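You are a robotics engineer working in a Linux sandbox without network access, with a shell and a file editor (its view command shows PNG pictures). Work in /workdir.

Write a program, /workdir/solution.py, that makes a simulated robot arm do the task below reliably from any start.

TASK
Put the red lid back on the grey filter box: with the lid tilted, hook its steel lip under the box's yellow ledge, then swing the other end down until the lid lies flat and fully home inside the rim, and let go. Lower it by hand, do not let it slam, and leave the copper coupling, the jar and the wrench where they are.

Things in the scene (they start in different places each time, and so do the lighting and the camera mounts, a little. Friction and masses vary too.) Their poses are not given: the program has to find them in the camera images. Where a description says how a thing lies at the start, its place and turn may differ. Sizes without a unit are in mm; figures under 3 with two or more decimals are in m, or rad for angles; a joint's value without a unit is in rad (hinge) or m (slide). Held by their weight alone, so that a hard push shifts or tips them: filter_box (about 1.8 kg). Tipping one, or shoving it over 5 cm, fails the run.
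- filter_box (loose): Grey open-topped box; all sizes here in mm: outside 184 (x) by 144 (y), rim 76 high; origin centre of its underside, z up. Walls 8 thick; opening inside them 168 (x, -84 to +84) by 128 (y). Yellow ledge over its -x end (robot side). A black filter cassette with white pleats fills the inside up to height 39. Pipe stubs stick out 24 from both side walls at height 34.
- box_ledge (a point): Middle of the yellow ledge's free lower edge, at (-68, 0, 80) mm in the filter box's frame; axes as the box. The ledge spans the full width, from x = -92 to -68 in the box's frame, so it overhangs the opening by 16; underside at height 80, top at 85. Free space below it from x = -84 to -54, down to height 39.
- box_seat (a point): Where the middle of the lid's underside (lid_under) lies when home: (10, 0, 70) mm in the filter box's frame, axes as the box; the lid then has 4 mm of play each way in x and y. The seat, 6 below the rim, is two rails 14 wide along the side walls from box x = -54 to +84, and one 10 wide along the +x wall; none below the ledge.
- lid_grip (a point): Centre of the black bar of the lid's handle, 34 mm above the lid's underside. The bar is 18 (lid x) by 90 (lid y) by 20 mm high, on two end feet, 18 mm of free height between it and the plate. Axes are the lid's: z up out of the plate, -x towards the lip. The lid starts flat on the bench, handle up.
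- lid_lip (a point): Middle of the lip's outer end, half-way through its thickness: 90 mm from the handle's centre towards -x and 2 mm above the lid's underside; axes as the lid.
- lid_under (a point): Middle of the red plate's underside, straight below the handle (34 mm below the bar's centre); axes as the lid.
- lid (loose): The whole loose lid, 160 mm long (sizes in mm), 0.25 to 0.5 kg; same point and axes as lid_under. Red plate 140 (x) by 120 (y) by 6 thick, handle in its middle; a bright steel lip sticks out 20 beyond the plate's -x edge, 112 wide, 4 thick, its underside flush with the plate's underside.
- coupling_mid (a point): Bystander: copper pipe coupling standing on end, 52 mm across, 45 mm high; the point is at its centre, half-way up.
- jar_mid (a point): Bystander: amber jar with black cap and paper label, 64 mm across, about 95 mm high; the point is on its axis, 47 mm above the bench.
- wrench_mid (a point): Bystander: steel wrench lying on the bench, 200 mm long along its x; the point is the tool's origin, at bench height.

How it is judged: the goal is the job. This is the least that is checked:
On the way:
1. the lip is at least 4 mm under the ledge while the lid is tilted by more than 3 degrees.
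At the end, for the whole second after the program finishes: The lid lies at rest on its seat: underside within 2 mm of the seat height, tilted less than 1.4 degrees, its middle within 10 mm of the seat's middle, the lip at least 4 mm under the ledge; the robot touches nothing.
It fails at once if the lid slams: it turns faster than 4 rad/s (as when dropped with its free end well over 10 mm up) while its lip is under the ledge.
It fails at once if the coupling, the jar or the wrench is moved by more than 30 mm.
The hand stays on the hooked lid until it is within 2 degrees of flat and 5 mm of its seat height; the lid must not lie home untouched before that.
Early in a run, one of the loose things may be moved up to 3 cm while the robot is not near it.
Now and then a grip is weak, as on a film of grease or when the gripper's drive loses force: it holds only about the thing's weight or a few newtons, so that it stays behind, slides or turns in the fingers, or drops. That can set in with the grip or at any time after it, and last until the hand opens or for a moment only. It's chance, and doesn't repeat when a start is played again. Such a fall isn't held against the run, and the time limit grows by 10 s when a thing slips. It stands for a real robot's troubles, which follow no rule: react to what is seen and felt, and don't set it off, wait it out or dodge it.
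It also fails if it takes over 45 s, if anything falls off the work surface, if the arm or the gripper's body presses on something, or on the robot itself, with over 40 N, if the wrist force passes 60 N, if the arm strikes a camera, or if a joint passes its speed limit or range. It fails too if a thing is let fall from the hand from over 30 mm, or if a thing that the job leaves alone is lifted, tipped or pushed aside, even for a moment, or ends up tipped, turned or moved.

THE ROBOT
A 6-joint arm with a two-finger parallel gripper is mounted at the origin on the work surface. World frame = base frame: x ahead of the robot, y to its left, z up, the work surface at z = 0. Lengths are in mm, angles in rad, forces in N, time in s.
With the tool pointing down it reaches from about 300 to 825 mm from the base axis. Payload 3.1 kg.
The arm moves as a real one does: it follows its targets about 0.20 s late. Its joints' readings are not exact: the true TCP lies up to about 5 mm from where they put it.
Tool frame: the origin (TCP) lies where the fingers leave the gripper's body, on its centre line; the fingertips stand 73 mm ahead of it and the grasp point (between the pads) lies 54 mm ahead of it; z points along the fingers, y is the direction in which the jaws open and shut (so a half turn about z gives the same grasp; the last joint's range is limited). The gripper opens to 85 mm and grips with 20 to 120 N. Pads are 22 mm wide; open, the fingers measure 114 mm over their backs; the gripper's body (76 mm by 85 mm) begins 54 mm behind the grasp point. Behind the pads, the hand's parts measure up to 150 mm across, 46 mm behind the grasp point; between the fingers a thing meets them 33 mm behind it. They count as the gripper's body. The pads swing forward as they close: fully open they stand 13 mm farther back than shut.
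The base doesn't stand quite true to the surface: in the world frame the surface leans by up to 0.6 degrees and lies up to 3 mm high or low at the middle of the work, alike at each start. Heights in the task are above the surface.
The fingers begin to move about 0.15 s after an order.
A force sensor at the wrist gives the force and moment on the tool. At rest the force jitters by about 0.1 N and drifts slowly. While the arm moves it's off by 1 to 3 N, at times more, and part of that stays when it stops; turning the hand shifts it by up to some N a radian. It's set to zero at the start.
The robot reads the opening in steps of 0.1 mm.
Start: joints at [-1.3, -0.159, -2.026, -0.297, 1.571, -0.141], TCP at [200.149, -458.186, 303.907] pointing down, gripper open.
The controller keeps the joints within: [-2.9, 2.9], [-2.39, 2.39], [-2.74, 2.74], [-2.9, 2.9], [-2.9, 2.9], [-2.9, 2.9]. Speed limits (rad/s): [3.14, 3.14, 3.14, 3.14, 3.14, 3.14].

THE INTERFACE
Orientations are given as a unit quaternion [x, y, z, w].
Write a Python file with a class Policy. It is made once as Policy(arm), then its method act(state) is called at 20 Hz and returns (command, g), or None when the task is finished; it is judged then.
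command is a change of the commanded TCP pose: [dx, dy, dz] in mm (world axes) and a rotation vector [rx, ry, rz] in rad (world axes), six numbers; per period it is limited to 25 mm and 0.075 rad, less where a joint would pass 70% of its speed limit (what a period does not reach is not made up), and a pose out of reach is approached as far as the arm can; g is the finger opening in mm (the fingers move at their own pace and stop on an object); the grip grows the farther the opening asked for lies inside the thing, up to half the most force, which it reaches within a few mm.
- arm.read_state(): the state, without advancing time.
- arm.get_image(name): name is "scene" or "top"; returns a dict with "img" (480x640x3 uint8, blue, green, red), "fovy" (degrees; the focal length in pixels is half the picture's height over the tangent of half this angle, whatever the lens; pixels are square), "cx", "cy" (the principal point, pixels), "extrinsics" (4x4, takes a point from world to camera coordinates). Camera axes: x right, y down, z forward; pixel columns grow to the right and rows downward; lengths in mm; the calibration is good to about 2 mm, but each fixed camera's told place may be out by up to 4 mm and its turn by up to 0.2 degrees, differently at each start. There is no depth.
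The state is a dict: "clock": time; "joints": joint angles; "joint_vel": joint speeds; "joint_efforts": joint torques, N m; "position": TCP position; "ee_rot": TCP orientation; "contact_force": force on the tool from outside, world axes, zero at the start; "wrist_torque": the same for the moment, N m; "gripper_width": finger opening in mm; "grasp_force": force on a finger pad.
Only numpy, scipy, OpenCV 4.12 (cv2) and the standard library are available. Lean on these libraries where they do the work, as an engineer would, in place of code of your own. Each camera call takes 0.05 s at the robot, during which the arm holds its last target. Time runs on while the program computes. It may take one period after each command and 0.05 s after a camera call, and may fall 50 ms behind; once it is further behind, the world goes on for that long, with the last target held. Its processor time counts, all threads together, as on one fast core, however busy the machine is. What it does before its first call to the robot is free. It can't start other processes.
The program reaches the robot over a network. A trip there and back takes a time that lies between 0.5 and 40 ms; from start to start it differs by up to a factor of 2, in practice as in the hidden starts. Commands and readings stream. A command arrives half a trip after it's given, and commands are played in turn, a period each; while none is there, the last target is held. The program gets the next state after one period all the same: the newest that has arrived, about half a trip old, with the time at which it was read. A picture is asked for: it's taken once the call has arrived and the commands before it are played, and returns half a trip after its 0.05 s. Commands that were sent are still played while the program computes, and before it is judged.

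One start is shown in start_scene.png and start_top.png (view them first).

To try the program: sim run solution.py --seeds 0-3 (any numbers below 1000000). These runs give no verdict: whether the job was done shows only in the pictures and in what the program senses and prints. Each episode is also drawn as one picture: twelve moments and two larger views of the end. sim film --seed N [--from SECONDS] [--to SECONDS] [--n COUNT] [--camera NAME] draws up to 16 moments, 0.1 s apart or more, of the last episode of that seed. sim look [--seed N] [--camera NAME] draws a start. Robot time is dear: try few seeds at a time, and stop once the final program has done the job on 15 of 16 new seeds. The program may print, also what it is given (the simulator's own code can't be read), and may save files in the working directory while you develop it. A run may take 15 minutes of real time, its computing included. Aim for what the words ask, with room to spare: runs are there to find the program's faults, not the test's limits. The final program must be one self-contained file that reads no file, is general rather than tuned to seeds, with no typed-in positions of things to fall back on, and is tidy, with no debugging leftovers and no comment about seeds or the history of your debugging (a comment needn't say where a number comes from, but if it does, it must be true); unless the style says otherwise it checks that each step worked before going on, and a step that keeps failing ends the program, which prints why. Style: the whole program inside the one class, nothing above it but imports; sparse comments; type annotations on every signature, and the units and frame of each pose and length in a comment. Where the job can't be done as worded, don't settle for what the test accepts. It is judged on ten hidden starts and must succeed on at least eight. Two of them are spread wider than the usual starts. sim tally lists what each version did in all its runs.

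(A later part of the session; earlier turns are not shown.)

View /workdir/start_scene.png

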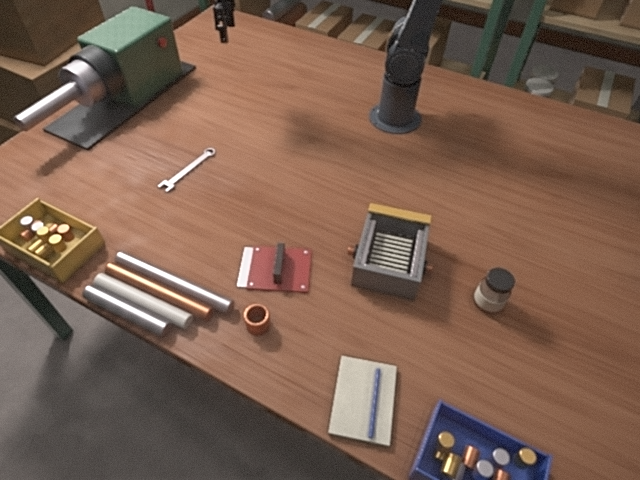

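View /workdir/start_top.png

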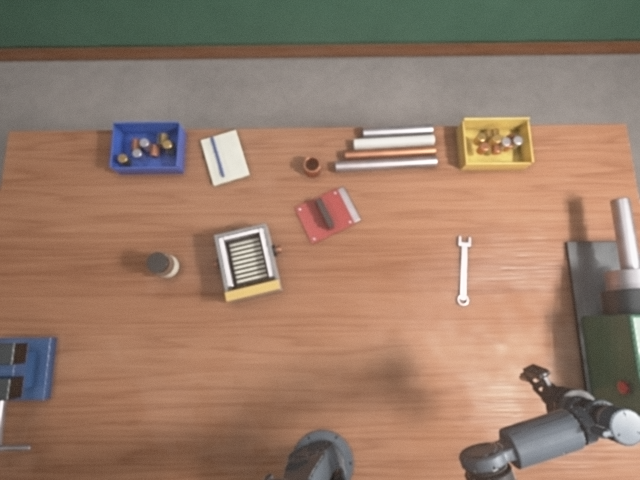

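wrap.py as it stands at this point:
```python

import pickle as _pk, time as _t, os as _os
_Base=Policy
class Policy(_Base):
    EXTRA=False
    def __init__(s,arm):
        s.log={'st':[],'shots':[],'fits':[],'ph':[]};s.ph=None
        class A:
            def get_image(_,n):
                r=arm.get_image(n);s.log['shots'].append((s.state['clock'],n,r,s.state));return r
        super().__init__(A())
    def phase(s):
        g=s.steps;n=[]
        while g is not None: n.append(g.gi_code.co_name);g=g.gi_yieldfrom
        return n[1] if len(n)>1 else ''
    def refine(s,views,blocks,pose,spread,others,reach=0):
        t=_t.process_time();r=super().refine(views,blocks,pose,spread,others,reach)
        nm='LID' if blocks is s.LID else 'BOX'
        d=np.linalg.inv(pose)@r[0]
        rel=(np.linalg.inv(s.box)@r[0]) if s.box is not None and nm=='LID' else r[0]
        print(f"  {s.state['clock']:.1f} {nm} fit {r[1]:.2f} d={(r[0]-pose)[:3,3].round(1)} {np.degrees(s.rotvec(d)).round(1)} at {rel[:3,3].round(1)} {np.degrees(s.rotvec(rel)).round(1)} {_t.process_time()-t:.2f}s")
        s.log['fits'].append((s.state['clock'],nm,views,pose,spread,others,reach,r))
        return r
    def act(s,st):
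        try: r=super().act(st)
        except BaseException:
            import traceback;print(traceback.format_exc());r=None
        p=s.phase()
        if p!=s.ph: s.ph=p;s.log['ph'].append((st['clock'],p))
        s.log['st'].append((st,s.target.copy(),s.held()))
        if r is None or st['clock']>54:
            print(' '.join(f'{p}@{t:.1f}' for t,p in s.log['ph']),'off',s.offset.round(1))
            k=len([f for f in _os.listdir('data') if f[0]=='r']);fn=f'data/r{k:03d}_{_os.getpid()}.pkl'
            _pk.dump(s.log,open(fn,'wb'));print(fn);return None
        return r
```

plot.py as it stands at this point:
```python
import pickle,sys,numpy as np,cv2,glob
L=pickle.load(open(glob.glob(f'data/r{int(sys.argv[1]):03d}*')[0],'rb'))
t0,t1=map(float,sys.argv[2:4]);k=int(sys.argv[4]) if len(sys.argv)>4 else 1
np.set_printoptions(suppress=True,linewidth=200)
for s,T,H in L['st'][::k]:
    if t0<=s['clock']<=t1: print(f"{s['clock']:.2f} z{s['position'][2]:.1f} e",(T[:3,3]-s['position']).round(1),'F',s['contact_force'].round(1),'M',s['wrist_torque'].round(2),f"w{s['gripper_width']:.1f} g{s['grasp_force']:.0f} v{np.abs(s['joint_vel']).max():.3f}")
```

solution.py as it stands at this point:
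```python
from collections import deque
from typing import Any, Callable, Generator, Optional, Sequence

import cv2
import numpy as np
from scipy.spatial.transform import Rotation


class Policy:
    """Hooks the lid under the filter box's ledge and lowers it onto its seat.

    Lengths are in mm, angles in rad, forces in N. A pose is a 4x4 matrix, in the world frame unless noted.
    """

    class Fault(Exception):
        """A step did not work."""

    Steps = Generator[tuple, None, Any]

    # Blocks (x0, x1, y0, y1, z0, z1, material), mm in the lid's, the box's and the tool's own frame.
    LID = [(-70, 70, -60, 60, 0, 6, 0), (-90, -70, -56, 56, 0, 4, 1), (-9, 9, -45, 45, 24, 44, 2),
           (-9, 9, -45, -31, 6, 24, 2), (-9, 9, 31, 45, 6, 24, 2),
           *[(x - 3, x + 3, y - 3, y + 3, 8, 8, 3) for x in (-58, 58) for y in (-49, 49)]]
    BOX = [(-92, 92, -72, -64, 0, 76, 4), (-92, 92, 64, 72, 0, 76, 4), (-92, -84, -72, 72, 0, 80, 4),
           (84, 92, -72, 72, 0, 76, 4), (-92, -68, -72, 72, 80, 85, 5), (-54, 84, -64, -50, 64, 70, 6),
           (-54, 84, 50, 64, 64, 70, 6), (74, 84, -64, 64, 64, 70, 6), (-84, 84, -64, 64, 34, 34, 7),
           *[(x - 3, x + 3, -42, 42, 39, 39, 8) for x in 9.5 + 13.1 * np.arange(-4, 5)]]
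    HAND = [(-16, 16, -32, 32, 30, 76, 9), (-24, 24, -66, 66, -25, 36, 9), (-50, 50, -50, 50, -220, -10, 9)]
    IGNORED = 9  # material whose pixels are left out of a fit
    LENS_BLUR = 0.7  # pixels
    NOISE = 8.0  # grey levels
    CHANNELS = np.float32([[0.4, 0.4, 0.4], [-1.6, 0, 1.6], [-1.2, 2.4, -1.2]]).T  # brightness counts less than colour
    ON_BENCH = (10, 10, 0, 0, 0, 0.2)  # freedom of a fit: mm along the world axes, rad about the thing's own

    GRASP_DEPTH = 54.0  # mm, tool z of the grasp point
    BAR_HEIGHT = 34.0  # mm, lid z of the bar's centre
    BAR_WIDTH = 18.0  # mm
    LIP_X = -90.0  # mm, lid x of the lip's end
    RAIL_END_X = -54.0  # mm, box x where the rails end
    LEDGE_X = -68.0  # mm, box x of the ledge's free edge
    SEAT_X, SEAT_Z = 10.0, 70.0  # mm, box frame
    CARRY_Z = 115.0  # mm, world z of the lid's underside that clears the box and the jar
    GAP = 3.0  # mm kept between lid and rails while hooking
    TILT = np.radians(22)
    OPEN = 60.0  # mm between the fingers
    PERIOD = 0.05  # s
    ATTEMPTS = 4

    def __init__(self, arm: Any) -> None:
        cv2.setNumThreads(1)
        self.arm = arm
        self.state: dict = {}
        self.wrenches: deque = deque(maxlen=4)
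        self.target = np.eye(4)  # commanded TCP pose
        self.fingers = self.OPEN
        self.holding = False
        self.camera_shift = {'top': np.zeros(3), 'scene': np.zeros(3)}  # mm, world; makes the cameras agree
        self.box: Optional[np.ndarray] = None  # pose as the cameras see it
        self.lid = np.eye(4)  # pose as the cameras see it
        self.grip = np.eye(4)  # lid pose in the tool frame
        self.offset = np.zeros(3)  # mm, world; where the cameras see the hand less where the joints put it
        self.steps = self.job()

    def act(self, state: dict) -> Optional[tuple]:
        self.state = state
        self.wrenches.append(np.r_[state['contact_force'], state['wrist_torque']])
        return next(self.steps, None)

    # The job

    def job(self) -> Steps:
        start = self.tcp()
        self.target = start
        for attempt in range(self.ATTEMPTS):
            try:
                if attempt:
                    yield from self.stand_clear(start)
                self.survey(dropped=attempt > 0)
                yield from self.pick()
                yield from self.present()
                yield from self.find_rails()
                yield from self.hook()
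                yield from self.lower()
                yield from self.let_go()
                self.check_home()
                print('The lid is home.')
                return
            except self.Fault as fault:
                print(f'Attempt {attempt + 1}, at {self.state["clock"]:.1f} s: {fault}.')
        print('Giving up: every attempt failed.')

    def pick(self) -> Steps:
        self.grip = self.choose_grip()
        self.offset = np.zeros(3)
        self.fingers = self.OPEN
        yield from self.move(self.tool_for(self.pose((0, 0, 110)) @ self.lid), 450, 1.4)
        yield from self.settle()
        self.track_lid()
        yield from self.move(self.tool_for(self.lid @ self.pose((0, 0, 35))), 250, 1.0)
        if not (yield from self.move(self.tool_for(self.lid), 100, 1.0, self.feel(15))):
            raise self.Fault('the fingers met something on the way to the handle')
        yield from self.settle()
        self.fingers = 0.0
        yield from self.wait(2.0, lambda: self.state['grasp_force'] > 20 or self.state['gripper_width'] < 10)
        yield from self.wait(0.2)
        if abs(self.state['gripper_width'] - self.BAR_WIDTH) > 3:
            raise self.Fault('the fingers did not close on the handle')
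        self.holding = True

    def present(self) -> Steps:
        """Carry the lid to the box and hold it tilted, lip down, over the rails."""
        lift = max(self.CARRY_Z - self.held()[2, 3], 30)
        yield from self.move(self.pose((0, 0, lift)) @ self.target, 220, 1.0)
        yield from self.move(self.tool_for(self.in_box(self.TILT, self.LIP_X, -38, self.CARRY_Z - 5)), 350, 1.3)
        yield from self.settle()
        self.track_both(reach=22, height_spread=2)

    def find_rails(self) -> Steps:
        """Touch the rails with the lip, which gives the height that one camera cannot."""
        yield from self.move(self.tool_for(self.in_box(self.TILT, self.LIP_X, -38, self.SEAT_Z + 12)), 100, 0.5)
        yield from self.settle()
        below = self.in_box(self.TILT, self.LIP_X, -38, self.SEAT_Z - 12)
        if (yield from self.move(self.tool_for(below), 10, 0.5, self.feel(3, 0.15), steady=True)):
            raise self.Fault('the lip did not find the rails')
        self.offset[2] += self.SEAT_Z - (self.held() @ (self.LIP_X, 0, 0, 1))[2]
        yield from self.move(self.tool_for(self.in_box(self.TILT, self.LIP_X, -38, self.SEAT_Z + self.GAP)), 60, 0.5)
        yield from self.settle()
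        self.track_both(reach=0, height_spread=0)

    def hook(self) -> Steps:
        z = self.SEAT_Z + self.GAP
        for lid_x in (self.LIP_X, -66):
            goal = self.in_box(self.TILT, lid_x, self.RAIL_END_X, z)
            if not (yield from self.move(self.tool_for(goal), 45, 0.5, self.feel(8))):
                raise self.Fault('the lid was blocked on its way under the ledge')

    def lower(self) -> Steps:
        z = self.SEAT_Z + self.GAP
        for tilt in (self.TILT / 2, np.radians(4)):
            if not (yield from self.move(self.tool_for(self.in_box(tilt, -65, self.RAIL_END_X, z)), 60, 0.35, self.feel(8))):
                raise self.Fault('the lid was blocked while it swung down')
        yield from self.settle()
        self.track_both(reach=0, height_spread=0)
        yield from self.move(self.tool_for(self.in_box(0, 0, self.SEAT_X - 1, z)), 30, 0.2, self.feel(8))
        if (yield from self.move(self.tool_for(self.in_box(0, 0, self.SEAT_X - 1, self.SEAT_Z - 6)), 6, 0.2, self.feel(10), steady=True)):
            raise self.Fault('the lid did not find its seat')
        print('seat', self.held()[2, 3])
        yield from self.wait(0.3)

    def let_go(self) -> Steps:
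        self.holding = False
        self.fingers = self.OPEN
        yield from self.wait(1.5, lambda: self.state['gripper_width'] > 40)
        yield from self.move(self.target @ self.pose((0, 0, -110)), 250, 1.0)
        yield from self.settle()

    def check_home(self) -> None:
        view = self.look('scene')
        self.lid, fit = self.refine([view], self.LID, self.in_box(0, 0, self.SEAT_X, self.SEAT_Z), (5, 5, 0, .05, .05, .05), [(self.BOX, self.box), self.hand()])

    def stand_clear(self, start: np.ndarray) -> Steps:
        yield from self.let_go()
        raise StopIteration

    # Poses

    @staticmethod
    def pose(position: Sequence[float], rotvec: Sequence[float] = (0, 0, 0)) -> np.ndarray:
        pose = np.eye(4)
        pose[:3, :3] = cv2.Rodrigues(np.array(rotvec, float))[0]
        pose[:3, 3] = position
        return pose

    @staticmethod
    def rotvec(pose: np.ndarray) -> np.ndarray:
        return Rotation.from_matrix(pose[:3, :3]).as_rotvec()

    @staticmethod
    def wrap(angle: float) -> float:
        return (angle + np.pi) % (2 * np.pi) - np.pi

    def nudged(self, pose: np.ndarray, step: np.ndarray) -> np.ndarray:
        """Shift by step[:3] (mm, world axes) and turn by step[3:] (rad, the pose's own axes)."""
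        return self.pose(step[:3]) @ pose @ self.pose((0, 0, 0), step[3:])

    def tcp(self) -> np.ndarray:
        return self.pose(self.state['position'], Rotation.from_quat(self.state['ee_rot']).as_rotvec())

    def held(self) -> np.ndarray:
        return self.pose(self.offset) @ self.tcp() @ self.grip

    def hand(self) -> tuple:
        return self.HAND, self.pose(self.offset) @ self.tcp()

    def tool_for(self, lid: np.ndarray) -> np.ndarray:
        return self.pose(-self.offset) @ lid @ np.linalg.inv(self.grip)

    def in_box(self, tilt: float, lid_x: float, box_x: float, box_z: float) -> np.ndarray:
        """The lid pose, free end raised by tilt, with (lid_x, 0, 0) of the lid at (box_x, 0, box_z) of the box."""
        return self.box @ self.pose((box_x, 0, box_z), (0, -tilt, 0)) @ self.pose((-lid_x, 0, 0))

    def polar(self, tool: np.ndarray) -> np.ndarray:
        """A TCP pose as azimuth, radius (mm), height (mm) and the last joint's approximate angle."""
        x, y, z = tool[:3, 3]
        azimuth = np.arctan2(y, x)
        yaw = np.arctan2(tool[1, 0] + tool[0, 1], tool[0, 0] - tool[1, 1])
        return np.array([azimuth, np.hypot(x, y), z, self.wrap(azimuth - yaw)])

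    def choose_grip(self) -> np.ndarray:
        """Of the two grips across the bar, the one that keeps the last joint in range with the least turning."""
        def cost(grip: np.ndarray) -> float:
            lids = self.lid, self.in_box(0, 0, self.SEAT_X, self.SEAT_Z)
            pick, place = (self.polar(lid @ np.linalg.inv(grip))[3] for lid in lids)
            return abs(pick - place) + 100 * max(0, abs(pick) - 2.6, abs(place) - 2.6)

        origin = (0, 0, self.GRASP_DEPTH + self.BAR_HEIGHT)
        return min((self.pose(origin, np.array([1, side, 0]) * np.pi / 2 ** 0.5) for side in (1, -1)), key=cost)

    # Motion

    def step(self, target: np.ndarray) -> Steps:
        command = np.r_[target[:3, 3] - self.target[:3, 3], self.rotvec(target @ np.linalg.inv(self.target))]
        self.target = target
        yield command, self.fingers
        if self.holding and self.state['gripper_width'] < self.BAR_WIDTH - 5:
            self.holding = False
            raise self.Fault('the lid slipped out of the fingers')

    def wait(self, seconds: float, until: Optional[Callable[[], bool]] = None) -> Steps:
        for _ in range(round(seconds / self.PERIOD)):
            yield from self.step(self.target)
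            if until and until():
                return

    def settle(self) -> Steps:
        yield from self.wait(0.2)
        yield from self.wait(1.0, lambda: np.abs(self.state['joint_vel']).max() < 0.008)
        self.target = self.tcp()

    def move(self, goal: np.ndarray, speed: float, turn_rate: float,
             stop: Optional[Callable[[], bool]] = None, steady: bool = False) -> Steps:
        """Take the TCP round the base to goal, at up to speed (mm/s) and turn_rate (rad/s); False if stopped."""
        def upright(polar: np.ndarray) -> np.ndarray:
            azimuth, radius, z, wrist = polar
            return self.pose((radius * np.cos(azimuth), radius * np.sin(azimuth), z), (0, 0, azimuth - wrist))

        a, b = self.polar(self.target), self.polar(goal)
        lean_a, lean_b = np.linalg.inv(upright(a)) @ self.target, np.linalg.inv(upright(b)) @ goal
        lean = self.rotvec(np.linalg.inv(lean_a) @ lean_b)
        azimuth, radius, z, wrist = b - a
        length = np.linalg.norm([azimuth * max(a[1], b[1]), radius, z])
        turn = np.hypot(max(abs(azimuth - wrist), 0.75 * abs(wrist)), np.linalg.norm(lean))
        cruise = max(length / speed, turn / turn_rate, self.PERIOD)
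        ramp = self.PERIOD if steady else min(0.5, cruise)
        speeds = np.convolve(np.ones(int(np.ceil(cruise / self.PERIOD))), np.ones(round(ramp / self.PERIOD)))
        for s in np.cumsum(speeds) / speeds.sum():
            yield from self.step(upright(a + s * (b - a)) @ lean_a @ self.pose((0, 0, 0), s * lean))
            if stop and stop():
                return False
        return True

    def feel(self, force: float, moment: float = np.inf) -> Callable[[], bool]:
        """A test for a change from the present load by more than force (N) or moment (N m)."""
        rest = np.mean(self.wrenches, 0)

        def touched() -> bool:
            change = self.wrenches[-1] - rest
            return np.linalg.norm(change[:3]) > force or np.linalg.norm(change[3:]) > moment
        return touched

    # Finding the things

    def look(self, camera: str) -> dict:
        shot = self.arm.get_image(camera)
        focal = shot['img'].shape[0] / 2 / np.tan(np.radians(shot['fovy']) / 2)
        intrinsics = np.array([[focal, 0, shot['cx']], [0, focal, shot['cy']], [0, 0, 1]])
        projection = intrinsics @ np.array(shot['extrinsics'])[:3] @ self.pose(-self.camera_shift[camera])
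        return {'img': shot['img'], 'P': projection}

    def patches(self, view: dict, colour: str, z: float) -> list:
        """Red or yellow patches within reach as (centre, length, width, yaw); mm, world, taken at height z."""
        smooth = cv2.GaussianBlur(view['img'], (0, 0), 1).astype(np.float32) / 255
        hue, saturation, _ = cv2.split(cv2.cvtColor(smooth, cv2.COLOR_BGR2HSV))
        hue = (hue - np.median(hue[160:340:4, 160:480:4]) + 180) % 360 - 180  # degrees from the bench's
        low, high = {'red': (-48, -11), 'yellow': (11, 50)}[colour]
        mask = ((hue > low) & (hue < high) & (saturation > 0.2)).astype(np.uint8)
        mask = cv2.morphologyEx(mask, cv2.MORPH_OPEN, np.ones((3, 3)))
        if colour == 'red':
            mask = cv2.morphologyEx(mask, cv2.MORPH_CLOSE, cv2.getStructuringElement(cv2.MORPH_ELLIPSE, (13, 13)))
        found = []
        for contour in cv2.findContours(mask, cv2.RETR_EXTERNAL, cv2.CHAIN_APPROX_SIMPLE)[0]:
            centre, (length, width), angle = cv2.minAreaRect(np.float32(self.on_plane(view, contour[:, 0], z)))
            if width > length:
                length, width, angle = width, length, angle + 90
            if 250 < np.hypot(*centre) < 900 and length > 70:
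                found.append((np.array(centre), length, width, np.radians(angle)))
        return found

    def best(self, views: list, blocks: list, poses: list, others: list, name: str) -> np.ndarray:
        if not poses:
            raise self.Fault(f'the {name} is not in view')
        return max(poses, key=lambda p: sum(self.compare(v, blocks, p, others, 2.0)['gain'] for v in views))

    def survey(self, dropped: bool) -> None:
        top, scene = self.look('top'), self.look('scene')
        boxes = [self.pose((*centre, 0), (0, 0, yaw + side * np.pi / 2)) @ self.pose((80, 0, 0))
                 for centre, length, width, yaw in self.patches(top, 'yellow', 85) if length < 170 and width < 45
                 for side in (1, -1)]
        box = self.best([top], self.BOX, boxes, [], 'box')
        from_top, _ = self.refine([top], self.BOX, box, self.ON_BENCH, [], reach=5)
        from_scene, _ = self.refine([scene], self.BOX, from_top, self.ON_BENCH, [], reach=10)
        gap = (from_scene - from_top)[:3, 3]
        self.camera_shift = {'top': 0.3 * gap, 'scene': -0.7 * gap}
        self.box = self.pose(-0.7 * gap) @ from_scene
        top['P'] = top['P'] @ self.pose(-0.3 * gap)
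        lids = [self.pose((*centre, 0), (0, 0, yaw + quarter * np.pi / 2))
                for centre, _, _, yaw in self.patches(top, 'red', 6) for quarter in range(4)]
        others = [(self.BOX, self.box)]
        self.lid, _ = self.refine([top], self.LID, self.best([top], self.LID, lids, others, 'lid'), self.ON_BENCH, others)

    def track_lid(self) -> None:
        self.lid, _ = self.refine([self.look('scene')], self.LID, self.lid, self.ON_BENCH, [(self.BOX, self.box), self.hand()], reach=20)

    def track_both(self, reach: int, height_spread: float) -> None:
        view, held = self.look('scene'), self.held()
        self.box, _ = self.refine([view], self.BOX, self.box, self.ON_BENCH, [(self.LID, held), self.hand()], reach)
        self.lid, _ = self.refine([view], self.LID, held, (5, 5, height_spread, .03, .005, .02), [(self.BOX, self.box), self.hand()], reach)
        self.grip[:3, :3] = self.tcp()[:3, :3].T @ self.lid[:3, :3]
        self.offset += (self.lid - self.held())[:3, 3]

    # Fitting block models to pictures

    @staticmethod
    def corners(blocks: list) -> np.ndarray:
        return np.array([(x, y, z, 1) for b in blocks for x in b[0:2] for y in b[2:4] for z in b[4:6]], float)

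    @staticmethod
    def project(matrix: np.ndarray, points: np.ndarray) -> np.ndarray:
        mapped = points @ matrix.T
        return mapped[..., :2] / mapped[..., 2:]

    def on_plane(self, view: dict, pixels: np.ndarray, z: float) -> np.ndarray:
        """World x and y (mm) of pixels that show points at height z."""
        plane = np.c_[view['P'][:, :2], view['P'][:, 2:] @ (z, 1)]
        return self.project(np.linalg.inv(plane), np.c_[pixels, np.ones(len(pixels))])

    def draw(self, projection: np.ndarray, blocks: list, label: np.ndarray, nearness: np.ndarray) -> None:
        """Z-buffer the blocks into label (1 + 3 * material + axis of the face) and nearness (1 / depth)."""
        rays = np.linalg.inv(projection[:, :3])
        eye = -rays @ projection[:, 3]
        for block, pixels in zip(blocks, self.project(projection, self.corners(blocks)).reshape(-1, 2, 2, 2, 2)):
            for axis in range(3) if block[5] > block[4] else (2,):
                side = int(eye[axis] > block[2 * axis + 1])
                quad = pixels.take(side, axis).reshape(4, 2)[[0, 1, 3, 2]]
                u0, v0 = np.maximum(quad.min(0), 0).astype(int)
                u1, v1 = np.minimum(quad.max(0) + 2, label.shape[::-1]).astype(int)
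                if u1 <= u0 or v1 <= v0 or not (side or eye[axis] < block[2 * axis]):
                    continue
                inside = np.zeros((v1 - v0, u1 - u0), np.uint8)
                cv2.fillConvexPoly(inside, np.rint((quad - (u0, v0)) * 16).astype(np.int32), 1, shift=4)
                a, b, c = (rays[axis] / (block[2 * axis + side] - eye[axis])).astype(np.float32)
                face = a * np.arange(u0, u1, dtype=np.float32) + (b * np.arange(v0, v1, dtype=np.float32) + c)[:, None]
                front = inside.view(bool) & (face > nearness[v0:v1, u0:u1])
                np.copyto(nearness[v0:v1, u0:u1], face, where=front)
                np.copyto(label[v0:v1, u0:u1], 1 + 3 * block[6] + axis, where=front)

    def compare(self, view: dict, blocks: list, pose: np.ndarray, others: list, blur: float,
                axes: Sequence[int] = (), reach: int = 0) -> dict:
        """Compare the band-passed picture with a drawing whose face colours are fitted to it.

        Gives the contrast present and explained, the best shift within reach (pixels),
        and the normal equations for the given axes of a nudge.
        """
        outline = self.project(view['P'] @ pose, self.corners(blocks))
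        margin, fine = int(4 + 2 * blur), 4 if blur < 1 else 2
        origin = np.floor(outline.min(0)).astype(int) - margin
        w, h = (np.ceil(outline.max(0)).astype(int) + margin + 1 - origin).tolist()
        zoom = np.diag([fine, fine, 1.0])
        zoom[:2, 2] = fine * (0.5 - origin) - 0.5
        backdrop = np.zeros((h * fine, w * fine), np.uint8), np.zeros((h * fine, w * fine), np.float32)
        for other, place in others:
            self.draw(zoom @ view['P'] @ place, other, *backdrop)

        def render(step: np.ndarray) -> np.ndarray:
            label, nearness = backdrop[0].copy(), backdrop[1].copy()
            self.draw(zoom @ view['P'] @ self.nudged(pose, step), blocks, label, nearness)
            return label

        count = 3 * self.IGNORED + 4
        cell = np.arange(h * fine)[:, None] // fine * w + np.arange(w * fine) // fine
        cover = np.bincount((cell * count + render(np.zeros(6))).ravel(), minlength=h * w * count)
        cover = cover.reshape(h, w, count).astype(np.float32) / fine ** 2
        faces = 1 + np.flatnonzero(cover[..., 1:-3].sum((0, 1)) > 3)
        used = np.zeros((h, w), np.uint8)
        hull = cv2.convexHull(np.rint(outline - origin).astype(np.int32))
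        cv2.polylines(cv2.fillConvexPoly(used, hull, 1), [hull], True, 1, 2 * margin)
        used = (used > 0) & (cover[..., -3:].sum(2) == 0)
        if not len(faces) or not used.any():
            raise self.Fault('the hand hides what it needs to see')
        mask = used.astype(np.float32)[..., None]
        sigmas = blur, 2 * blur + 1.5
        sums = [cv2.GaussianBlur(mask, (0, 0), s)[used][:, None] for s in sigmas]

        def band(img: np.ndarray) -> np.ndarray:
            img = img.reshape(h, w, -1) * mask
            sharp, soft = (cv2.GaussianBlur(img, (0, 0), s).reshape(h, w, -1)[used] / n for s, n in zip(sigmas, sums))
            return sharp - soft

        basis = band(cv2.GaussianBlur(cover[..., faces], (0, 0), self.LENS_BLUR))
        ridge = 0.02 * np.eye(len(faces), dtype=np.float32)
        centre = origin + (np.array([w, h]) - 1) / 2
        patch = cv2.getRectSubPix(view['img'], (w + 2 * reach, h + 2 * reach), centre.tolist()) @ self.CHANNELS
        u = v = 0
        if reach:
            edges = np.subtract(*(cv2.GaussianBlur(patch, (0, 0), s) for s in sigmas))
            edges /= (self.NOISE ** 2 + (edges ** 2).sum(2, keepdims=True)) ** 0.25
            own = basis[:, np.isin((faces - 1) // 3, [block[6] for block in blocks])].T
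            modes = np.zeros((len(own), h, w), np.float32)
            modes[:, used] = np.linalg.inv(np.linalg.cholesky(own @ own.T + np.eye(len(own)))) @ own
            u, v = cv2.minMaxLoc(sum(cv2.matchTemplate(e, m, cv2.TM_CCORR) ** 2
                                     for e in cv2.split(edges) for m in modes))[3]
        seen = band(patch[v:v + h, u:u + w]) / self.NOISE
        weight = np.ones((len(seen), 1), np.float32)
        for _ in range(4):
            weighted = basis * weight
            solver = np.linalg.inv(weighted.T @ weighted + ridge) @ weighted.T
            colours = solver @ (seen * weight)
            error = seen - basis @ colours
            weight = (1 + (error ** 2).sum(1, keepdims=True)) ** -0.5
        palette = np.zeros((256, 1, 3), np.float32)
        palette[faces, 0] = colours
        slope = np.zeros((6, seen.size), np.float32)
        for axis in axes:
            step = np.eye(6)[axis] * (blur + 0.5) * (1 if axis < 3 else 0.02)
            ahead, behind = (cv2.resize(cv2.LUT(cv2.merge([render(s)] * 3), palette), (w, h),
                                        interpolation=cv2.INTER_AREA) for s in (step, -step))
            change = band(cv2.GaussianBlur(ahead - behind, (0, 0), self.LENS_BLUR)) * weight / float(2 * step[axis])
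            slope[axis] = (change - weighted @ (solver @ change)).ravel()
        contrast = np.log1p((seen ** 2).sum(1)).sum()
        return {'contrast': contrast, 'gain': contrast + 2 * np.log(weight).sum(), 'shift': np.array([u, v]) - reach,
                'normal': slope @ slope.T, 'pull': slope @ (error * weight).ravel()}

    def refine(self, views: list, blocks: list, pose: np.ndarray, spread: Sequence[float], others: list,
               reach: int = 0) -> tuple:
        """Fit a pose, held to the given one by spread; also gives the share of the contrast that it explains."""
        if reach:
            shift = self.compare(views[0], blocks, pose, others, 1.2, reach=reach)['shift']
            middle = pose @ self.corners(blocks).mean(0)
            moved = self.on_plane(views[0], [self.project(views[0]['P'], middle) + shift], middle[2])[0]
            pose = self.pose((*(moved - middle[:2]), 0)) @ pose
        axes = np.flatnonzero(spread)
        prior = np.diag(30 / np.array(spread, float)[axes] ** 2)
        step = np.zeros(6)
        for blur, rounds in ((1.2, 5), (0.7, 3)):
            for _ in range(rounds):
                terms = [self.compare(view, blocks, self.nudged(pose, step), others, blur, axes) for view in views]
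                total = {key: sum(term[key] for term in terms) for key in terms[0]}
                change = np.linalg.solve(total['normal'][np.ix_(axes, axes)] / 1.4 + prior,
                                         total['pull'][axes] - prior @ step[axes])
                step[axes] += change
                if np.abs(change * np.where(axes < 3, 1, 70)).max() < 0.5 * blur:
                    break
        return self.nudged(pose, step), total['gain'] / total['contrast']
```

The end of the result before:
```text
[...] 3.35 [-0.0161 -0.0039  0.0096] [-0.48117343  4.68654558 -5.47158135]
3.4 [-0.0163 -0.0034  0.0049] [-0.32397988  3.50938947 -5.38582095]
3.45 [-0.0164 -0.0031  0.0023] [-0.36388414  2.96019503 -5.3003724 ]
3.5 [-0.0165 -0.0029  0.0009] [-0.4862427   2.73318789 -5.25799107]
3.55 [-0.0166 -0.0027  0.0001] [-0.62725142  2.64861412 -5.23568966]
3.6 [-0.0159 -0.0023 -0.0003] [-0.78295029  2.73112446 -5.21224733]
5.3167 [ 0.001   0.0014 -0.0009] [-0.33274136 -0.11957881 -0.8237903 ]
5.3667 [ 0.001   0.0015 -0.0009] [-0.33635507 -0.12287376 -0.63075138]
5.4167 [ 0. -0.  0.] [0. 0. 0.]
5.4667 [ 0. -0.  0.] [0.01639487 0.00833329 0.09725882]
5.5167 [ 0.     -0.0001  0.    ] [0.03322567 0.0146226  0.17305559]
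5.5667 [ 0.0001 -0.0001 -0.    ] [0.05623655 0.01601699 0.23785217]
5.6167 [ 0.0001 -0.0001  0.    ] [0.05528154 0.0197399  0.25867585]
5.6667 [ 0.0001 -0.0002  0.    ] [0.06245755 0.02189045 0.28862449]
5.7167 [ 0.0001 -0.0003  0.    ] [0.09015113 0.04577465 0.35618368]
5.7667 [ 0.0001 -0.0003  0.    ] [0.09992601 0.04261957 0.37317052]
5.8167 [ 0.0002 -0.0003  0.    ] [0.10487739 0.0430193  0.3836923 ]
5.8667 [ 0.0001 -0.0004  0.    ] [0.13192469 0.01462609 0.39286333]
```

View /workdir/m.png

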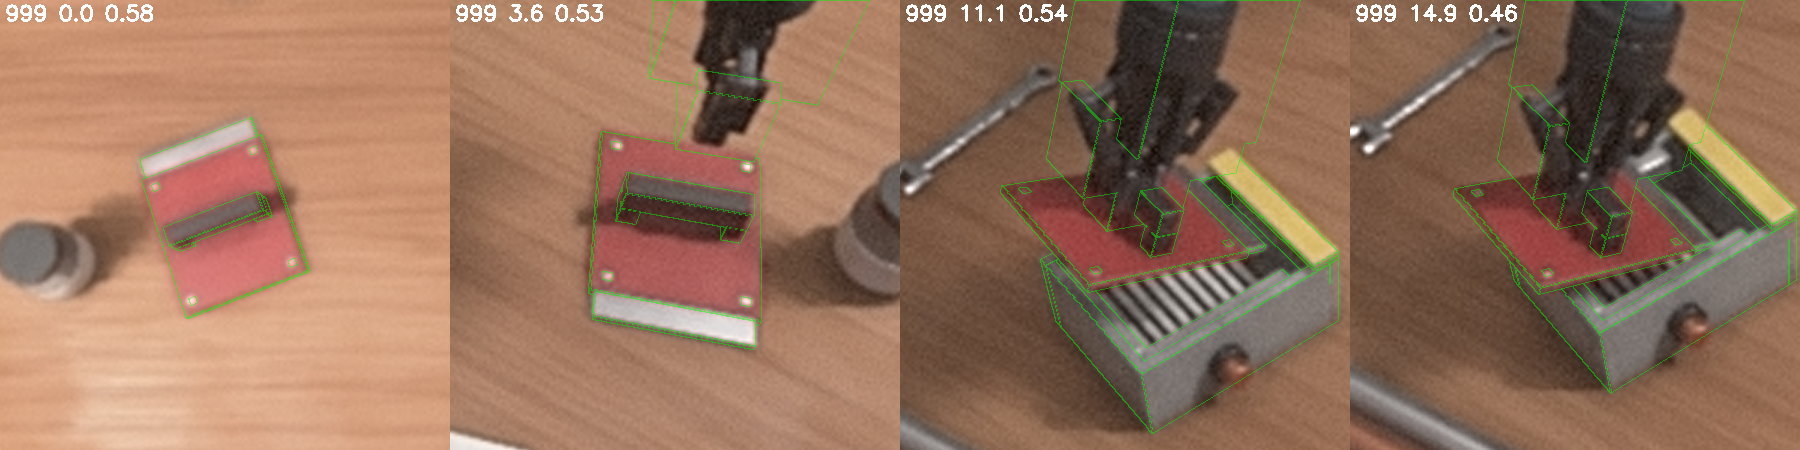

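```bash
cd /workdir; python3 - <<'E'
s=open('solution.py').read()
a=s.index("    # The job");b=s.index("    # Poses")
s=s[:a]+'''    # The job

    def job(self) -> Steps:
        regrip = False
        for attempt in range(1, self.ATTEMPTS + 1):
            try:
                if regrip:
                    yield from self.set_down()
                elif not self.holding:
                    yield from self.survey()
                if not self.holding:
                    yield from self.pick()
                yield from self.lift()
                yield from self.present()
                yield from self.find_rails()
                yield from self.hook()
                yield from self.lower()
                yield from self.let_go()
                self.check_home()
                print(f'The lid is home at {self.state["clock"]:.1f} s.')
                return
            except self.Fault as fault:
                print(f'Attempt {attempt}, at {self.state["clock"]:.1f} s: {fault}.')
                regrip = self.holding and (isinstance(fault, self.Slip) or attempt > 1)
        print('Giving up: every attempt failed.')

    def survey(self) -> Steps:
        """Find the box and the lid with the arm out of both cameras' way."""
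        if self.parked:
            top, scene = self.look('top'), self.look('scene')
            self.find_box(top, scene)
            self.find_lid([top], anywhere=False)
            return
        yield from self.let_go()
        lift = max(self.start[2, 3] - 50 - self.target[2, 3], 0)
        yield from self.move(self.pose((0, 0, lift)) @ self.target, 400, 1.0)
        turn = self.polar(self.target)[3] - self.polar(self.start)[3]
        yield from self.move(self.start @ self.pose((0, 0, 0), (0, 0, 0.5 * turn)), 470, 1.3)
        views = [self.look('top'), self.look('scene')]
        self.find_lid(views, anywhere=True)
        self.box = self.refine(views, self.BOX, self.box, self.ON_BENCH, [(self.LID, self.lid)], reach=20)

    def pick(self) -> Steps:
        self.parked = False
        self.grip, self.offset = self.choose_grip(), np.zeros(3)
        yield from self.move(self.tool_for(self.pose((0, 0, 110 - 0.5 * self.lid[2, 3])) @ self.lid), 470, 1.3)
        yield from self.settle()
        others = [(self.BOX, self.box), self.hand()]
        self.lid = self.refine([self.look('scene')], self.LID, self.lid, self.ON_BENCH, others, reach=20)
        yield from self.move(self.tool_for(self.lid @ self.pose((0, 0, 2))), 130, 1.0, 'the hand', self.feel(15))
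        yield from self.settle()
        self.fingers = 0.0
        yield from self.wait(1.5, lambda: self.state['grasp_force'] > 20 or self.state['gripper_width'] < 10)
        yield from self.wait(0.15)
        if abs(self.state['gripper_width'] - self.BAR_WIDTH) > 4:
            raise self.Fault('the fingers did not close on the handle')
        self.holding = True
        self.grip = self.grip @ self.pose((0, 0, self.lid[2, 3] - self.held()[2, 3]))
        self.track_lid(reach=6)

    def lift(self) -> Steps:
        """Raise the lid clear of everything, first drawing its lip out if that lies under the ledge."""
        x, y, z, _ = np.linalg.inv(self.box) @ self.held() @ (self.LIP_X, 0, 0, 1)
        if -95 < x < self.LEDGE_X + 4 and abs(y) < 25 and 39 < z < 81:
            for lid_x in (self.PIVOT_X, self.LIP_X):
                yield from self.carry(self.in_box(self.TILT, lid_x, self.RAIL_END_X, self.SEAT_Z + self.GAP), 60, 25)
        lowest = (self.corners(self.LID) @ self.held().T)[:, 2].min()
        yield from self.carry(self.pose((0, 0, self.CARRY_Z - lowest)) @ self.held(), 220, 30)

    def present(self) -> Steps:
        """Hold the lid tilted over the box and see how the two lie to each other."""
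        yield from self.move(self.tool_for(self.in_box(self.TILT, self.LIP_X, self.TOUCH_X, self.CARRY_Z)), 380, 1.3)
        yield from self.settle()
        view, before = self.look('scene'), self.held()
        self.track_box(view, reach=20)
        self.track_lid(reach=12, view=view, roll_spread=0.1)
        moved = np.linalg.inv(before) @ self.held()
        if np.linalg.norm(moved[:3, 3]) > 11 or np.linalg.norm(self.rotvec(moved)) > 0.09:
            raise self.Slip('the lid has shifted in the fingers')

    def find_rails(self) -> Steps:
        """Touch the rails with the lip: that gives the height, which one camera cannot."""
        def lip_at(z: float) -> np.ndarray:
            return self.in_box(self.TILT, self.LIP_X, self.TOUCH_X, self.SEAT_Z + z)

        yield from self.carry(lip_at(10), 120, 12)
        yield from self.settle()
        if not (yield from self.probe(self.tool_for(lip_at(-9)), 12, self.feel(1.8))):
            raise self.Slip('the lip did not find the rails')
        error = self.SEAT_Z - (self.held() @ (self.LIP_X, 0, 0, 1))[2] - 0.5
        self.offset[2] += error
        yield from self.move(self.pose((0, 0, 2)) @ self.tcp(), 60, 0.5)
        yield from self.settle()
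        if error < -8:
            raise self.Slip('the lid hangs too low in the fingers')
        view = self.look('scene')
        self.track_box(view)
        self.track_lid(reach=5, view=view)
        if abs((np.linalg.inv(self.box) @ self.held())[1, 3]) > 7:
            raise self.Fault('the lip came down on the rim')

    def hook(self) -> Steps:
        for lid_x in (self.LIP_X, self.PIVOT_X):
            yield from self.carry(self.in_box(self.TILT, lid_x, self.RAIL_END_X, self.SEAT_Z + self.GAP), 45, 9)

    def lower(self) -> Steps:
        """Swing the lid down about the rails' ends, line it up again while still above the rim, and seat it."""
        def swung(tilt: float, z: float) -> np.ndarray:
            return self.in_box(tilt, self.PIVOT_X, self.RAIL_END_X, self.SEAT_Z + z)

        yield from self.carry(swung(np.radians(4.5), self.GAP), 45, 10)
        yield from self.settle()
        view = self.look('scene')
        self.track_box(view)
        self.track_lid(view=view)
        if (np.linalg.inv(self.box) @ self.held() @ (self.LIP_X, 0, 0, 1))[0] > self.LEDGE_X - 5:
            raise self.Fault('the lip is not under the ledge')
        seated = self.feel(5)
        yield from self.carry(swung(0, self.GAP), 30, 12)
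        yield from self.wait(0.15)
        if not (yield from self.probe(self.tool_for(swung(0, -10)), 10, seated)):
            raise self.Slip('the lid did not find its seat')
        if (self.held() @ (70, 0, 0, 1))[2] > self.SEAT_Z + 3:
            raise self.Fault('the lid stopped above its seat')

    def let_go(self) -> Steps:
        self.holding = False
        self.fingers = self.OPEN
        yield from self.move(self.tcp(), 50, 0.5)
        yield from self.wait(1.5, lambda: self.state['gripper_width'] > 40)
        yield from self.move(self.target @ self.pose((0, 0, -75)), 250, 1.0)

    def check_home(self) -> None:
        view, home = self.look('scene'), self.in_box(0, 0, self.SEAT_X, self.SEAT_Z)
        self.box = self.refine([view], self.BOX, self.box, self.ON_BENCH, [(self.LID, home), self.hand()])
        self.lid = self.refine([view], self.LID, home, (8, 8, 0, 0.1, 0.1, 0.1), [(self.BOX, self.box), self.hand()], 6)
        error = np.linalg.inv(self.in_box(0, 0, self.SEAT_X, self.SEAT_Z)) @ self.lid
        if np.abs(error[:2, 3]).max() > 5.5 or np.linalg.norm(self.rotvec(error)[:2]) > np.radians(2):
            raise self.Fault('the lid does not lie home')

    def set_down(self) -> Steps:
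        """Lay the lid on the box, short of the ledge, to take a new grip."""
        def resting(height: float) -> np.ndarray:
            return self.in_box(np.radians(2.5), self.LIP_X, self.TOUCH_X, self.SEAT_Z + height)

        yield from self.lift()
        yield from self.carry(resting(22), 150, 20)
        yield from self.settle()
        yield from self.probe(self.tool_for(resting(-15)), 25, self.feel(4))
        yield from self.let_go()
        self.lid = resting(0)

'''+s[b:]

a=s.index("    def settle(");b=s.index("    def feel(")
s=s[:a]+'''    def settle(self) -> Steps:
        yield from self.wait(0.2)
        yield from self.wait(1.0, lambda: np.abs(self.state['joint_vel']).max() < 0.015)

    def path(self, goal: np.ndarray, speed: float, turn_rate: float, ramp: float) -> list:
        """TCP poses, one a period, round the base to goal at up to speed (mm/s) and turn_rate (rad/s)."""
        def upright(polar: np.ndarray) -> np.ndarray:
            azimuth, radius, z, wrist = polar
            return self.pose((radius * np.cos(azimuth), radius * np.sin(azimuth), z), (0, 0, azimuth - wrist))

        a, b = self.polar(self.target), self.polar(goal)
        lean = np.linalg.inv(upright(a)) @ self.target
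        tip = self.rotvec(np.linalg.inv(upright(b) @ lean) @ goal)
        azimuth, radius, z, wrist = b - a
        length = np.linalg.norm([azimuth * max(a[1], b[1]), radius, z])
        turn = np.hypot(max(abs(azimuth - wrist), 0.7 * abs(wrist)), np.linalg.norm(tip))
        cruise = max(length / speed, turn / turn_rate, self.PERIOD)
        speeds = np.convolve(*(np.ones(int(np.ceil(t / self.PERIOD))) for t in (cruise, min(ramp, cruise))))
        return [upright(a + s * (b - a)) @ lean @ self.pose((0, 0, 0), s * tip) for s in speeds.cumsum() / speeds.sum()]

    def move(self, goal: np.ndarray, speed: float, turn_rate: float, what: str = '',
             blocked: Optional[Callable[[], bool]] = None) -> Steps:
        for target in self.path(goal, speed, turn_rate, ramp=0.4):
            yield from self.step(target)
            if blocked and blocked():
                raise self.Fault(f'{what} met something on its way')

    def carry(self, lid: np.ndarray, speed: float, force: float) -> Steps:
        """Take the held lid to a nearby pose, unless it is resisted by more than force."""
        yield from self.move(self.tool_for(lid), speed, 0.4, 'the lid', self.feel(force))

    def probe(self, goal: np.ndarray, speed: float, touched: Callable[[], bool]) -> Steps:
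        """Creep the TCP towards goal; tells whether it touched."""
        for target in self.path(goal, speed, 0.3, ramp=self.PERIOD) + 8 * [goal]:
            yield from self.step(target)
            if touched():
                return True
        return False

'''+s[b:]
a=s.index("    def feel(");b=s.index("    # Finding the things")
s=s[:a]+'''    def feel(self, force: float) -> Callable[[], bool]:
        """A test for a change from the present wrist force by more than force."""
        rest = np.mean(self.forces, 0)
        return lambda: bool(np.linalg.norm(self.forces[-1] - rest) > force)

'''+s[b:]
s=s.replace("self.wrenches: deque = deque(maxlen=4)","self.forces: deque = deque(maxlen=4)").replace("self.wrenches.append(np.r_[state['contact_force'], state['wrist_torque']])","self.forces.append(np.array(state['contact_force']))")
s=s.replace("        self.target = np.eye(4)  # commanded TCP pose\n","""        self.start = self.pose((200.149, -458.186, 303.907), (0, 0, -1.159)) @ self.pose((0, 0, 0), (np.pi, 0, 0))
        self.target = self.start  # commanded TCP pose; the controller begins at the robot's stated start pose
        self.parked = True
""")
s=s.replace("self.box: Optional[np.ndarray] = None  #","self.box = np.eye(4)  #")
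s=s.replace('''    Steps = Gen''','''    class Slip(Fault):
        """The lid is still in the hand, but the grip is not to be trusted."""

    Steps = Gen''')
s=s.replace("TILT = np.radians(22)","TILT = np.radians(15)").replace("    RAIL_END_X","    PIVOT_X = -65.0  # mm, lid x of the line that lies over the rails' ends when hooked\n    TOUCH_X = -42.0  # mm, box x where the lip feels for the rails\n    RAIL_END_X",1)
s=s.replace("    LENS_BLUR","    MIN_FIT = 0.15  # share of a picture's local contrast that a model must explain\n    LENS_BLUR",1)
a=s.index("    def best(");b=s.index("    # Fitting block")
s=s[:a]+'''    def ranked(self, views: list, blocks: list, poses: list, others: list) -> list:
        """The poses, the one that best explains the pictures first."""
        if not poses:
            raise self.Fault(f'the {self.name(blocks)} is not in view')
        return sorted(poses, key=lambda pose: -sum(self.compare(v, blocks, pose, others, 2.0)['gain'] for v in views))

    def name(self, blocks: list) -> str:
        return 'lid' if blocks is self.LID else 'box'

    def find_box(self, top: dict, scene: dict) -> None:
        """Find the box by its ledge, and shift the cameras so that they agree on it."""
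        guesses = [self.pose((*centre, 0), (0, 0, yaw + side * np.pi / 2)) @ self.pose((80, 0, 0))
                   for centre, length, width, yaw in self.patches(top, 'yellow', 85) if length < 170 and width < 45
                   for side in (1, -1)]
        from_top = self.refine([top], self.BOX, self.ranked([top], self.BOX, guesses, [])[0], self.ON_BENCH, [], 6)
        from_scene = self.refine([scene], self.BOX, from_top, self.ON_BENCH, [], reach=10)
        gap = (from_scene - from_top)[:3, 3]
        self.camera_shift['top'] += 0.3 * gap
        self.camera_shift['scene'] -= 0.7 * gap
        top['P'] = top['P'] @ self.pose(-0.3 * gap)
        self.box = self.pose(-0.7 * gap) @ from_scene

    def find_lid(self, views: list, anywhere: bool) -> None:
        """Find the lid by its red plate: flat on the bench or, if anywhere, also on or against the box."""
        lies = [(0, (0, 0, 0))]  # height (mm) and lean (rotation vector, lid axes)
        if anywhere:
            lies += [(z, (0, 0, 0)) for z in (70, 84)]
            lies += [(z, side * lean * np.eye(3)[axis])
                     for z, lean in ((40, 0.6), (65, 0.25), (88, 0.25)) for axis in (0, 1) for side in (1, -1)]
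        guesses = [self.pose((*centre, z), (0, 0, yaw + quarter * np.pi / 2)) @ self.pose((0, 0, 0), lean)
                   for z, lean in lies for centre, _, _, yaw in self.patches(views[0], 'red', z + 6)
                   for quarter in range(4) if z == 0 or np.linalg.norm(centre - self.box[:2, 3]) < 190]
        others = [(self.BOX, self.box)]
        spread = (20, 20, 20, 0.4, 0.4, 0.4) if anywhere else self.ON_BENCH
        fits = [self.fit(views, self.LID, guess, spread, others, reach=6)[0]
                for guess in self.ranked(views, self.LID, guesses, others)[:4 if anywhere else 2]]
        self.lid = self.refine(views, self.LID, self.ranked(views, self.LID, fits, others)[0], spread, others)

    def track_box(self, view: dict, reach: int = 0) -> None:
        self.box = self.refine([view], self.BOX, self.box, self.ON_BENCH, [(self.LID, self.held()), self.hand()], reach)

    def track_lid(self, reach: int = 0, view: Optional[dict] = None, roll_spread: float = 0.02) -> None:
        """Correct the grip and the offset so that the held lid is where the scene camera shows it."""
        spread = (8, 8, 0, roll_spread, 0.005, 0.02)
        others = [(self.BOX, self.box), self.hand()]
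        self.lid = self.refine([view or self.look('scene')], self.LID, self.held(), spread, others, reach)
        self.grip[:3, :3] = self.tcp()[:3, :3].T @ self.lid[:3, :3]
        self.offset += (self.lid - self.held())[:3, 3]

'''+s[b:]
s=s.replace('''    def refine(self, views: list, blocks: list, pose: np.ndarray, spread: Sequence[float], others: list,
               reach: int = 0) -> tuple:''','''    def fit(self, views: list, blocks: list, pose: np.ndarray, spread: Sequence[float], others: list,
            reach: int) -> tuple:''')
s+='''
    def refine(self, views: list, blocks: list, pose: np.ndarray, spread: Sequence[float], others: list,
               reach: int = 0) -> np.ndarray:
        pose, share = self.fit(views, blocks, pose, spread, others, reach)
        if share < self.MIN_FIT:
            raise self.Fault(f'the {self.name(blocks)} is not seen where it should be')
        return pose
'''
open('solution.py','w').write(s)
w=open('wrap.py').read()
w=w.replace("def refine(s,views,blocks,pose,spread,others,reach=0)","def fit(s,views,blocks,pose,spread,others,reach=0)").replace("super().refine(","super().fit(")
w=w.replace("s.log['st'].append((st,s.target.copy(),s.held()))","s.log['st'].append((st,s.target.copy(),np.linalg.inv(s.box)@s.held()))")
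open('wrap.py','w').write(w)
E
sed -i "s/'F',s/'L',H[:3,3].round(1),f'{np.degrees(H[2,0]):.1f}','F',s/; s/'M',s\['wrist_torque'\].round(2),//" plot.py
cat solution.py wrap.py > dev.py; sim run dev.py --seeds 0-1
```

```text
seed 0: ran (20.75 s, 0.94 s of it while the program computed)
  peaks (forces smoothed over 0.04 s; joint_speed as a share of its limit): {'wrist_N': 5.49, 'joint_speed': 0.32}
  printed:
      0.0 BOX fit 0.62 d=[-2.9  1.2  0. ] [ 0.   0.  -0.3] at [ 605.1 -144.5    0. ] [  0.    0.  -19.6] 0.07s
      0.0 BOX fit 0.59 d=[-9.9 -2.1  0. ] [0.  0.  0.3] at [ 595.2 -146.7    0. ] [  0.    0.  -19.4] 0.07s
      0.0 LID fit 0.58 d=[-0.7 -1.4  0. ] [0.  0.  0.2] at [-216.4  407.9    0. ] [  -0.    -0.  -140.5] 0.04s
      0.0 LID fit 0.44 d=[-0.6 -1.4  0. ] [ 0.   0.  -0.1] at [-216.3  407.9    0. ] [ 0.   0.  39.3] 0.05s
      0.0 LID fit 0.58 d=[-0.1  0.1  0. ] [ 0.  0. -0.] at [-216.5  407.9    0. ] [  -0.    -0.  -140.5] 0.02s
      3.6 LID fit 0.54 d=[-1.2  1.2  0. ] [ 0.  0. -0.] at [-218.1  408.7    0. ] [  -0.    -0.  -140.5] 0.05s
      5.9 LID fit 0.58 d=[2.7 1.7 0. ] [-0.  -0.   0.1] at [-215.9  411.2    0. ] [   0.     0.  -140.5] 0.05s
      10.6 BOX fit 0.49 d=[-0.1 -0.4  0. ] [0.  0.  0.3] at [ 602.  -145.5    0. ] [  0.    0.  -19.1] 0.15s
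      10.6 LID fit 0.54 d=[-0.6 -3.   0. ] [ 0.3 -0.   0. ] at [ 45.9  -4.2 139.9] [  0.2 -15.1  -0.2] 0.11s
      13.6 BOX fit 0.47 d=[-0.   1.1  0. ] [ 0.   0.  -0.4] at [ 602.  -144.5    0. ] [  0.    0.  -19.5] 0.08s
      13.6 LID fit 0.50 d=[0.7 0.6 0. ] [-0.2  0.   0.2] at [45.3  0.7 92.4] [  0.  -14.8   0.5] 0.10s
      16.6 BOX fit 0.47 d=[ 0.3 -0.2  0. ] [0.  0.  0.1] at [ 602.3 -144.7    0. ] [  0.    0.  -19.4] 0.05s
      16.6 LID fit 0.57 d=[0.3 0.1 0. ] [-0.1 -0.   0.2] at [10.5  0.2 78.5] [-0.  -4.6  0.1] 0.07s
      19.2 BOX fit 0.51 d=[ 0.1 -0.   0. ] [0. 0. 0.] at [ 602.5 -144.7    0. ] [  0.    0.  -19.4] 0.05s
      19.2 LID fit 0.66 d=[ 3.1 -0.7  0. ] [ 0.  -0.1 -0.1] at [13.1  0.3 70. ] [ 0.  -0.1 -0.1] 0.16s
    The lid is home at 19.2 s.
    pick@0.0 lift@5.9 present@6.8 find_rails@10.6 hook@13.6 lower@15.3 let_go@18.2 @19.2 off [ 3.1 -0.6  0.4]
    data/r001_5605.pkl
seed 1: stopped at 45.00 s: out of time (45.0 s, 4.88 s of it while the program computed)
  peaks (forces smoothed over 0.04 s; joint_speed as a share of its limit): {'wrist_N': 11.06, 'joint_speed': 0.4}
  printed:
      0.0 BOX fit 0.59 d=[-3.4 -0.   0. ] [0.  0.  0.7] at [432.5 276.7   0. ] [ 0.   0.  17.9] 0.09s
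      0.0 BOX fit 0.62 d=[ 2.8 -7.1  0. ] [0.  0.  0.2] at [435.3 269.6   0. ] [ 0.   0.  18.1] 0.09s
      0.0 LID fit 0.57 d=[-0.1 -1.2  0. ] [ 0.   0.  -0.6] at [  16.5 -430.8    0. ] [  -0.    -0.  -102.6] 0.04s
      0.0 LID fit 0.38 d=[-0.1 -0.9  0. ] [ 0.   0.  -0.6] at [  16.6 -430.5    0. ] [ 0.   0.  77.4] 0.04s
      0.0 LID fit 0.57 d=[-0. -0.  0.] [0. 0. 0.] at [  16.5 -430.8    0. ] [  -0.    -0.  -102.6] 0.02s
      2.5 LID fit 0.58 d=[4.5 0.4 0. ] [0.  0.  0.3] at [  20.9 -431.9    0. ] [  -0.    -0.  -102.3] 0.06s
      4.8 LID fit 0.56 d=[-0.4  2.   0. ] [-0.3  0.   0.4] at [  20.7 -431.3    0. ] [  -0.3    0.2 -102.1] 0.07s
      7.9 BOX fit 0.31 d=[0.  0.2 0. ] [0.  0.  0.2] at [433.4 274.7   0. ] [ 0.   0.  18.3] 0.08s
      7.9 LID fit 0.43 d=[ 2.1 -0.9  0. ] [ 0.8  0.  -0.1] at [ 46.9  -1.5 138.6] [  0.8 -14.9  -0.2] 0.07s
      10.5 BOX fit 0.33 d=[ 0.  -0.6  0. ] [ 0.   0.  -0.6] at [433.4 274.2   0. ] [ 0.   0.  17.7] 0.04s
      10.5 LID fit 0.31 d=[-1.8  0.4  0. ] [-0.4  0.2  0.3] at [42.9  1.6 92.8] [ -0.4 -14.7   0.7] 0.07s
      13.5 BOX fit 0.41 d=[0.7 0.8 0. ] [0.  0.  0.4] at [434.2 275.    0. ] [ 0.   0.  18.1] 0.09s
      13.5 LID fit 0.45 d=[-0.3 -0.8  0. ] [0.1 0.  0. ] at [ 9.1 -0.9 78.6] [ 0.1 -4.6 -0.3] 0.03s
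      16.2 BOX fit 0.40 d=[ 0.3 -0.   0. ] [ 0.   0.  -0.1] at [434.4 275.    0. ] [ 0.  0. 18.] 0.04s
      16.2 LID fit 0.49 d=[4.4 1.9 0. ] [ 1.  -2.2 -0.3] at [14.5  0.6 70. ] [ 1.  -2.2 -0.2] 0.08s
    Attempt 1, at 16.2 s: the lid does not lie home.
      20.2 LID fit 0.55 d=[-1.5 -2.4 -1.9] [ 0.4 -0.8  0. ] at [12.4  1.9 68.1] [ 0.4 -0.8 -0.2] 0.24s
      20.2 LID fit 0.41 d=[ 0.6 -3.   0.7] [ 0.6  4.8 -0.5] at [11.8 -2.2 84.7] [ -7.5   1.  179.1] 0.23s
      20.2 LID fit 0.51 d=[-2.1 -2.8 -0.9] [-0.2 -1.1  0.4] at [11.7  1.6 69.1] [  -1.7    0.2 -179.8] 0.18s
      20.2 LID fit 0.41 d=[-3.3 -3.9 -0.3] [-0.3  1.9  0.5] at [ 7.8 -1.8 83.7] [-0.3  1.9  0.2] 0.16s
      20.2 LID fit 0.55 d=[-0.   0.1 -0.1] [ 0.2 -0.1 -0. ] at [12.4  1.9 68. ] [ 0.6 -0.9 -0.3] 0.12s
      20.2 BOX fit 0.48 d=[-0.3 -0.1  0. ] [ 0.   0.  -0.1] at [434.2 274.9   0. ] [ 0.   0.  17.9] 0.10s
      25.3 LID fit 0.49 d=[-0.4 -1.   0. ] [ 0.  -0.  -0.2] at [11.9  1.1 68. ] [ 0.6 -0.9 -0.3] 0.07s
      27.3 LID fit 0.51 d=[-3.2 -0.5  0. ] [-0.2  0.   0.1] at [ 9.4  1.7 68. ] [ 0.4 -1.  -0.2] 0.06s
      30.1 BOX fit 0.33 d=[-0.5 -0.4  0. ] [0.  0.  0.5] at [433.7 274.5   0. ] [ 0.   0.  18.4] 0.08s
      30.1 LID fit 0.43 d=[-0.3 -0.1  0. ] [0.6 0.1 0.1] at [ 44.8  -0.3 138.7] [  0.5 -14.9  -0.4] 0.07s
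      33.1 BOX fit 0.30 d=[-0.1  0.   0. ] [ 0.   0.  -0.5] at [433.5 274.5   0. ] [ 0.   0.  17.9] 0.04s
      33.1 LID fit 0.39 d=[4.9 0.9 0. ] [-0.4  0.2  0.4] at [49.5 -0.4 92.9] [ -0.4 -14.7   0.8] 0.07s
      36.3 BOX fit 0.41 d=[0.8 0.3 0. ] [0.  0.  0.1] at [434.3 274.8   0. ] [ 0.  0. 18.] 0.08s
      36.3 LID fit 0.44 d=[-1.2 -0.5  0. ] [ 0.2 -0.   0.5] at [ 8.6  0.2 79.2] [ 0.1 -4.7  0.5] 0.04s
      39.1 BOX fit 0.41 d=[0.1 0.  0. ] [0. 0. 0.] at [434.4 274.8   0. ] [ 0.  0. 18.] 0.04s
      39.1 LID fit 0.49 d=[2.8 1.7 0. ] [ 0.8 -2.5 -0.7] at [13.1  0.8 70. ] [ 0.8 -2.5 -0.7] 0.10s
    Attempt 2, at 39.1 s: the lid does not lie home.
      43.1 LID fit 0.54 d=[-1.7 -2.  -1.8] [ 0.1 -0.8  0.2] at [12.1  1.9 68.2] [ 0.1 -0.8 -0.5] 0.15s
      43.1 LID fit 0.49 d=[-2.1 -2.4 -1.1] [-0.2 -0.5  0.5] at [11.7  1.6 68.9] [  0.7  -0.4 179.8] 0.20s
      43.1 LID fit 0.41 d=[-2.  -3.   0.6] [1.2 2.8 0.1] at [ 9.2 -1.9 84.6] [ -4.4   1.9 179.3] 0.16s
      43.1 LID fit 0.40 d=[-3.2 -3.2 -0.1] [0.2 1.8 0.7] at [ 7.9 -1.8 83.9] [ 0.2  1.8 -0.1] 0.19s
      43.1 LID fit 0.54 d=[-0.   0.1 -0.1] [ 0.4 -0.1 -0. ] at [12.1  2.  68.1] [ 0.5 -0.9 -0.6] 0.11s
      43.1 BOX fit 0.48 d=[-0.4 -0.1  0. ] [ 0.   0.  -0.1] at [434.  274.8   0. ] [ 0.   0.  17.9] 0.10s
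seed 0 drawn, picture: /workdir/pics/film_5_0.png
seed 1 drawn, picture: /workdir/pics/film_5_1.png
2 run
```

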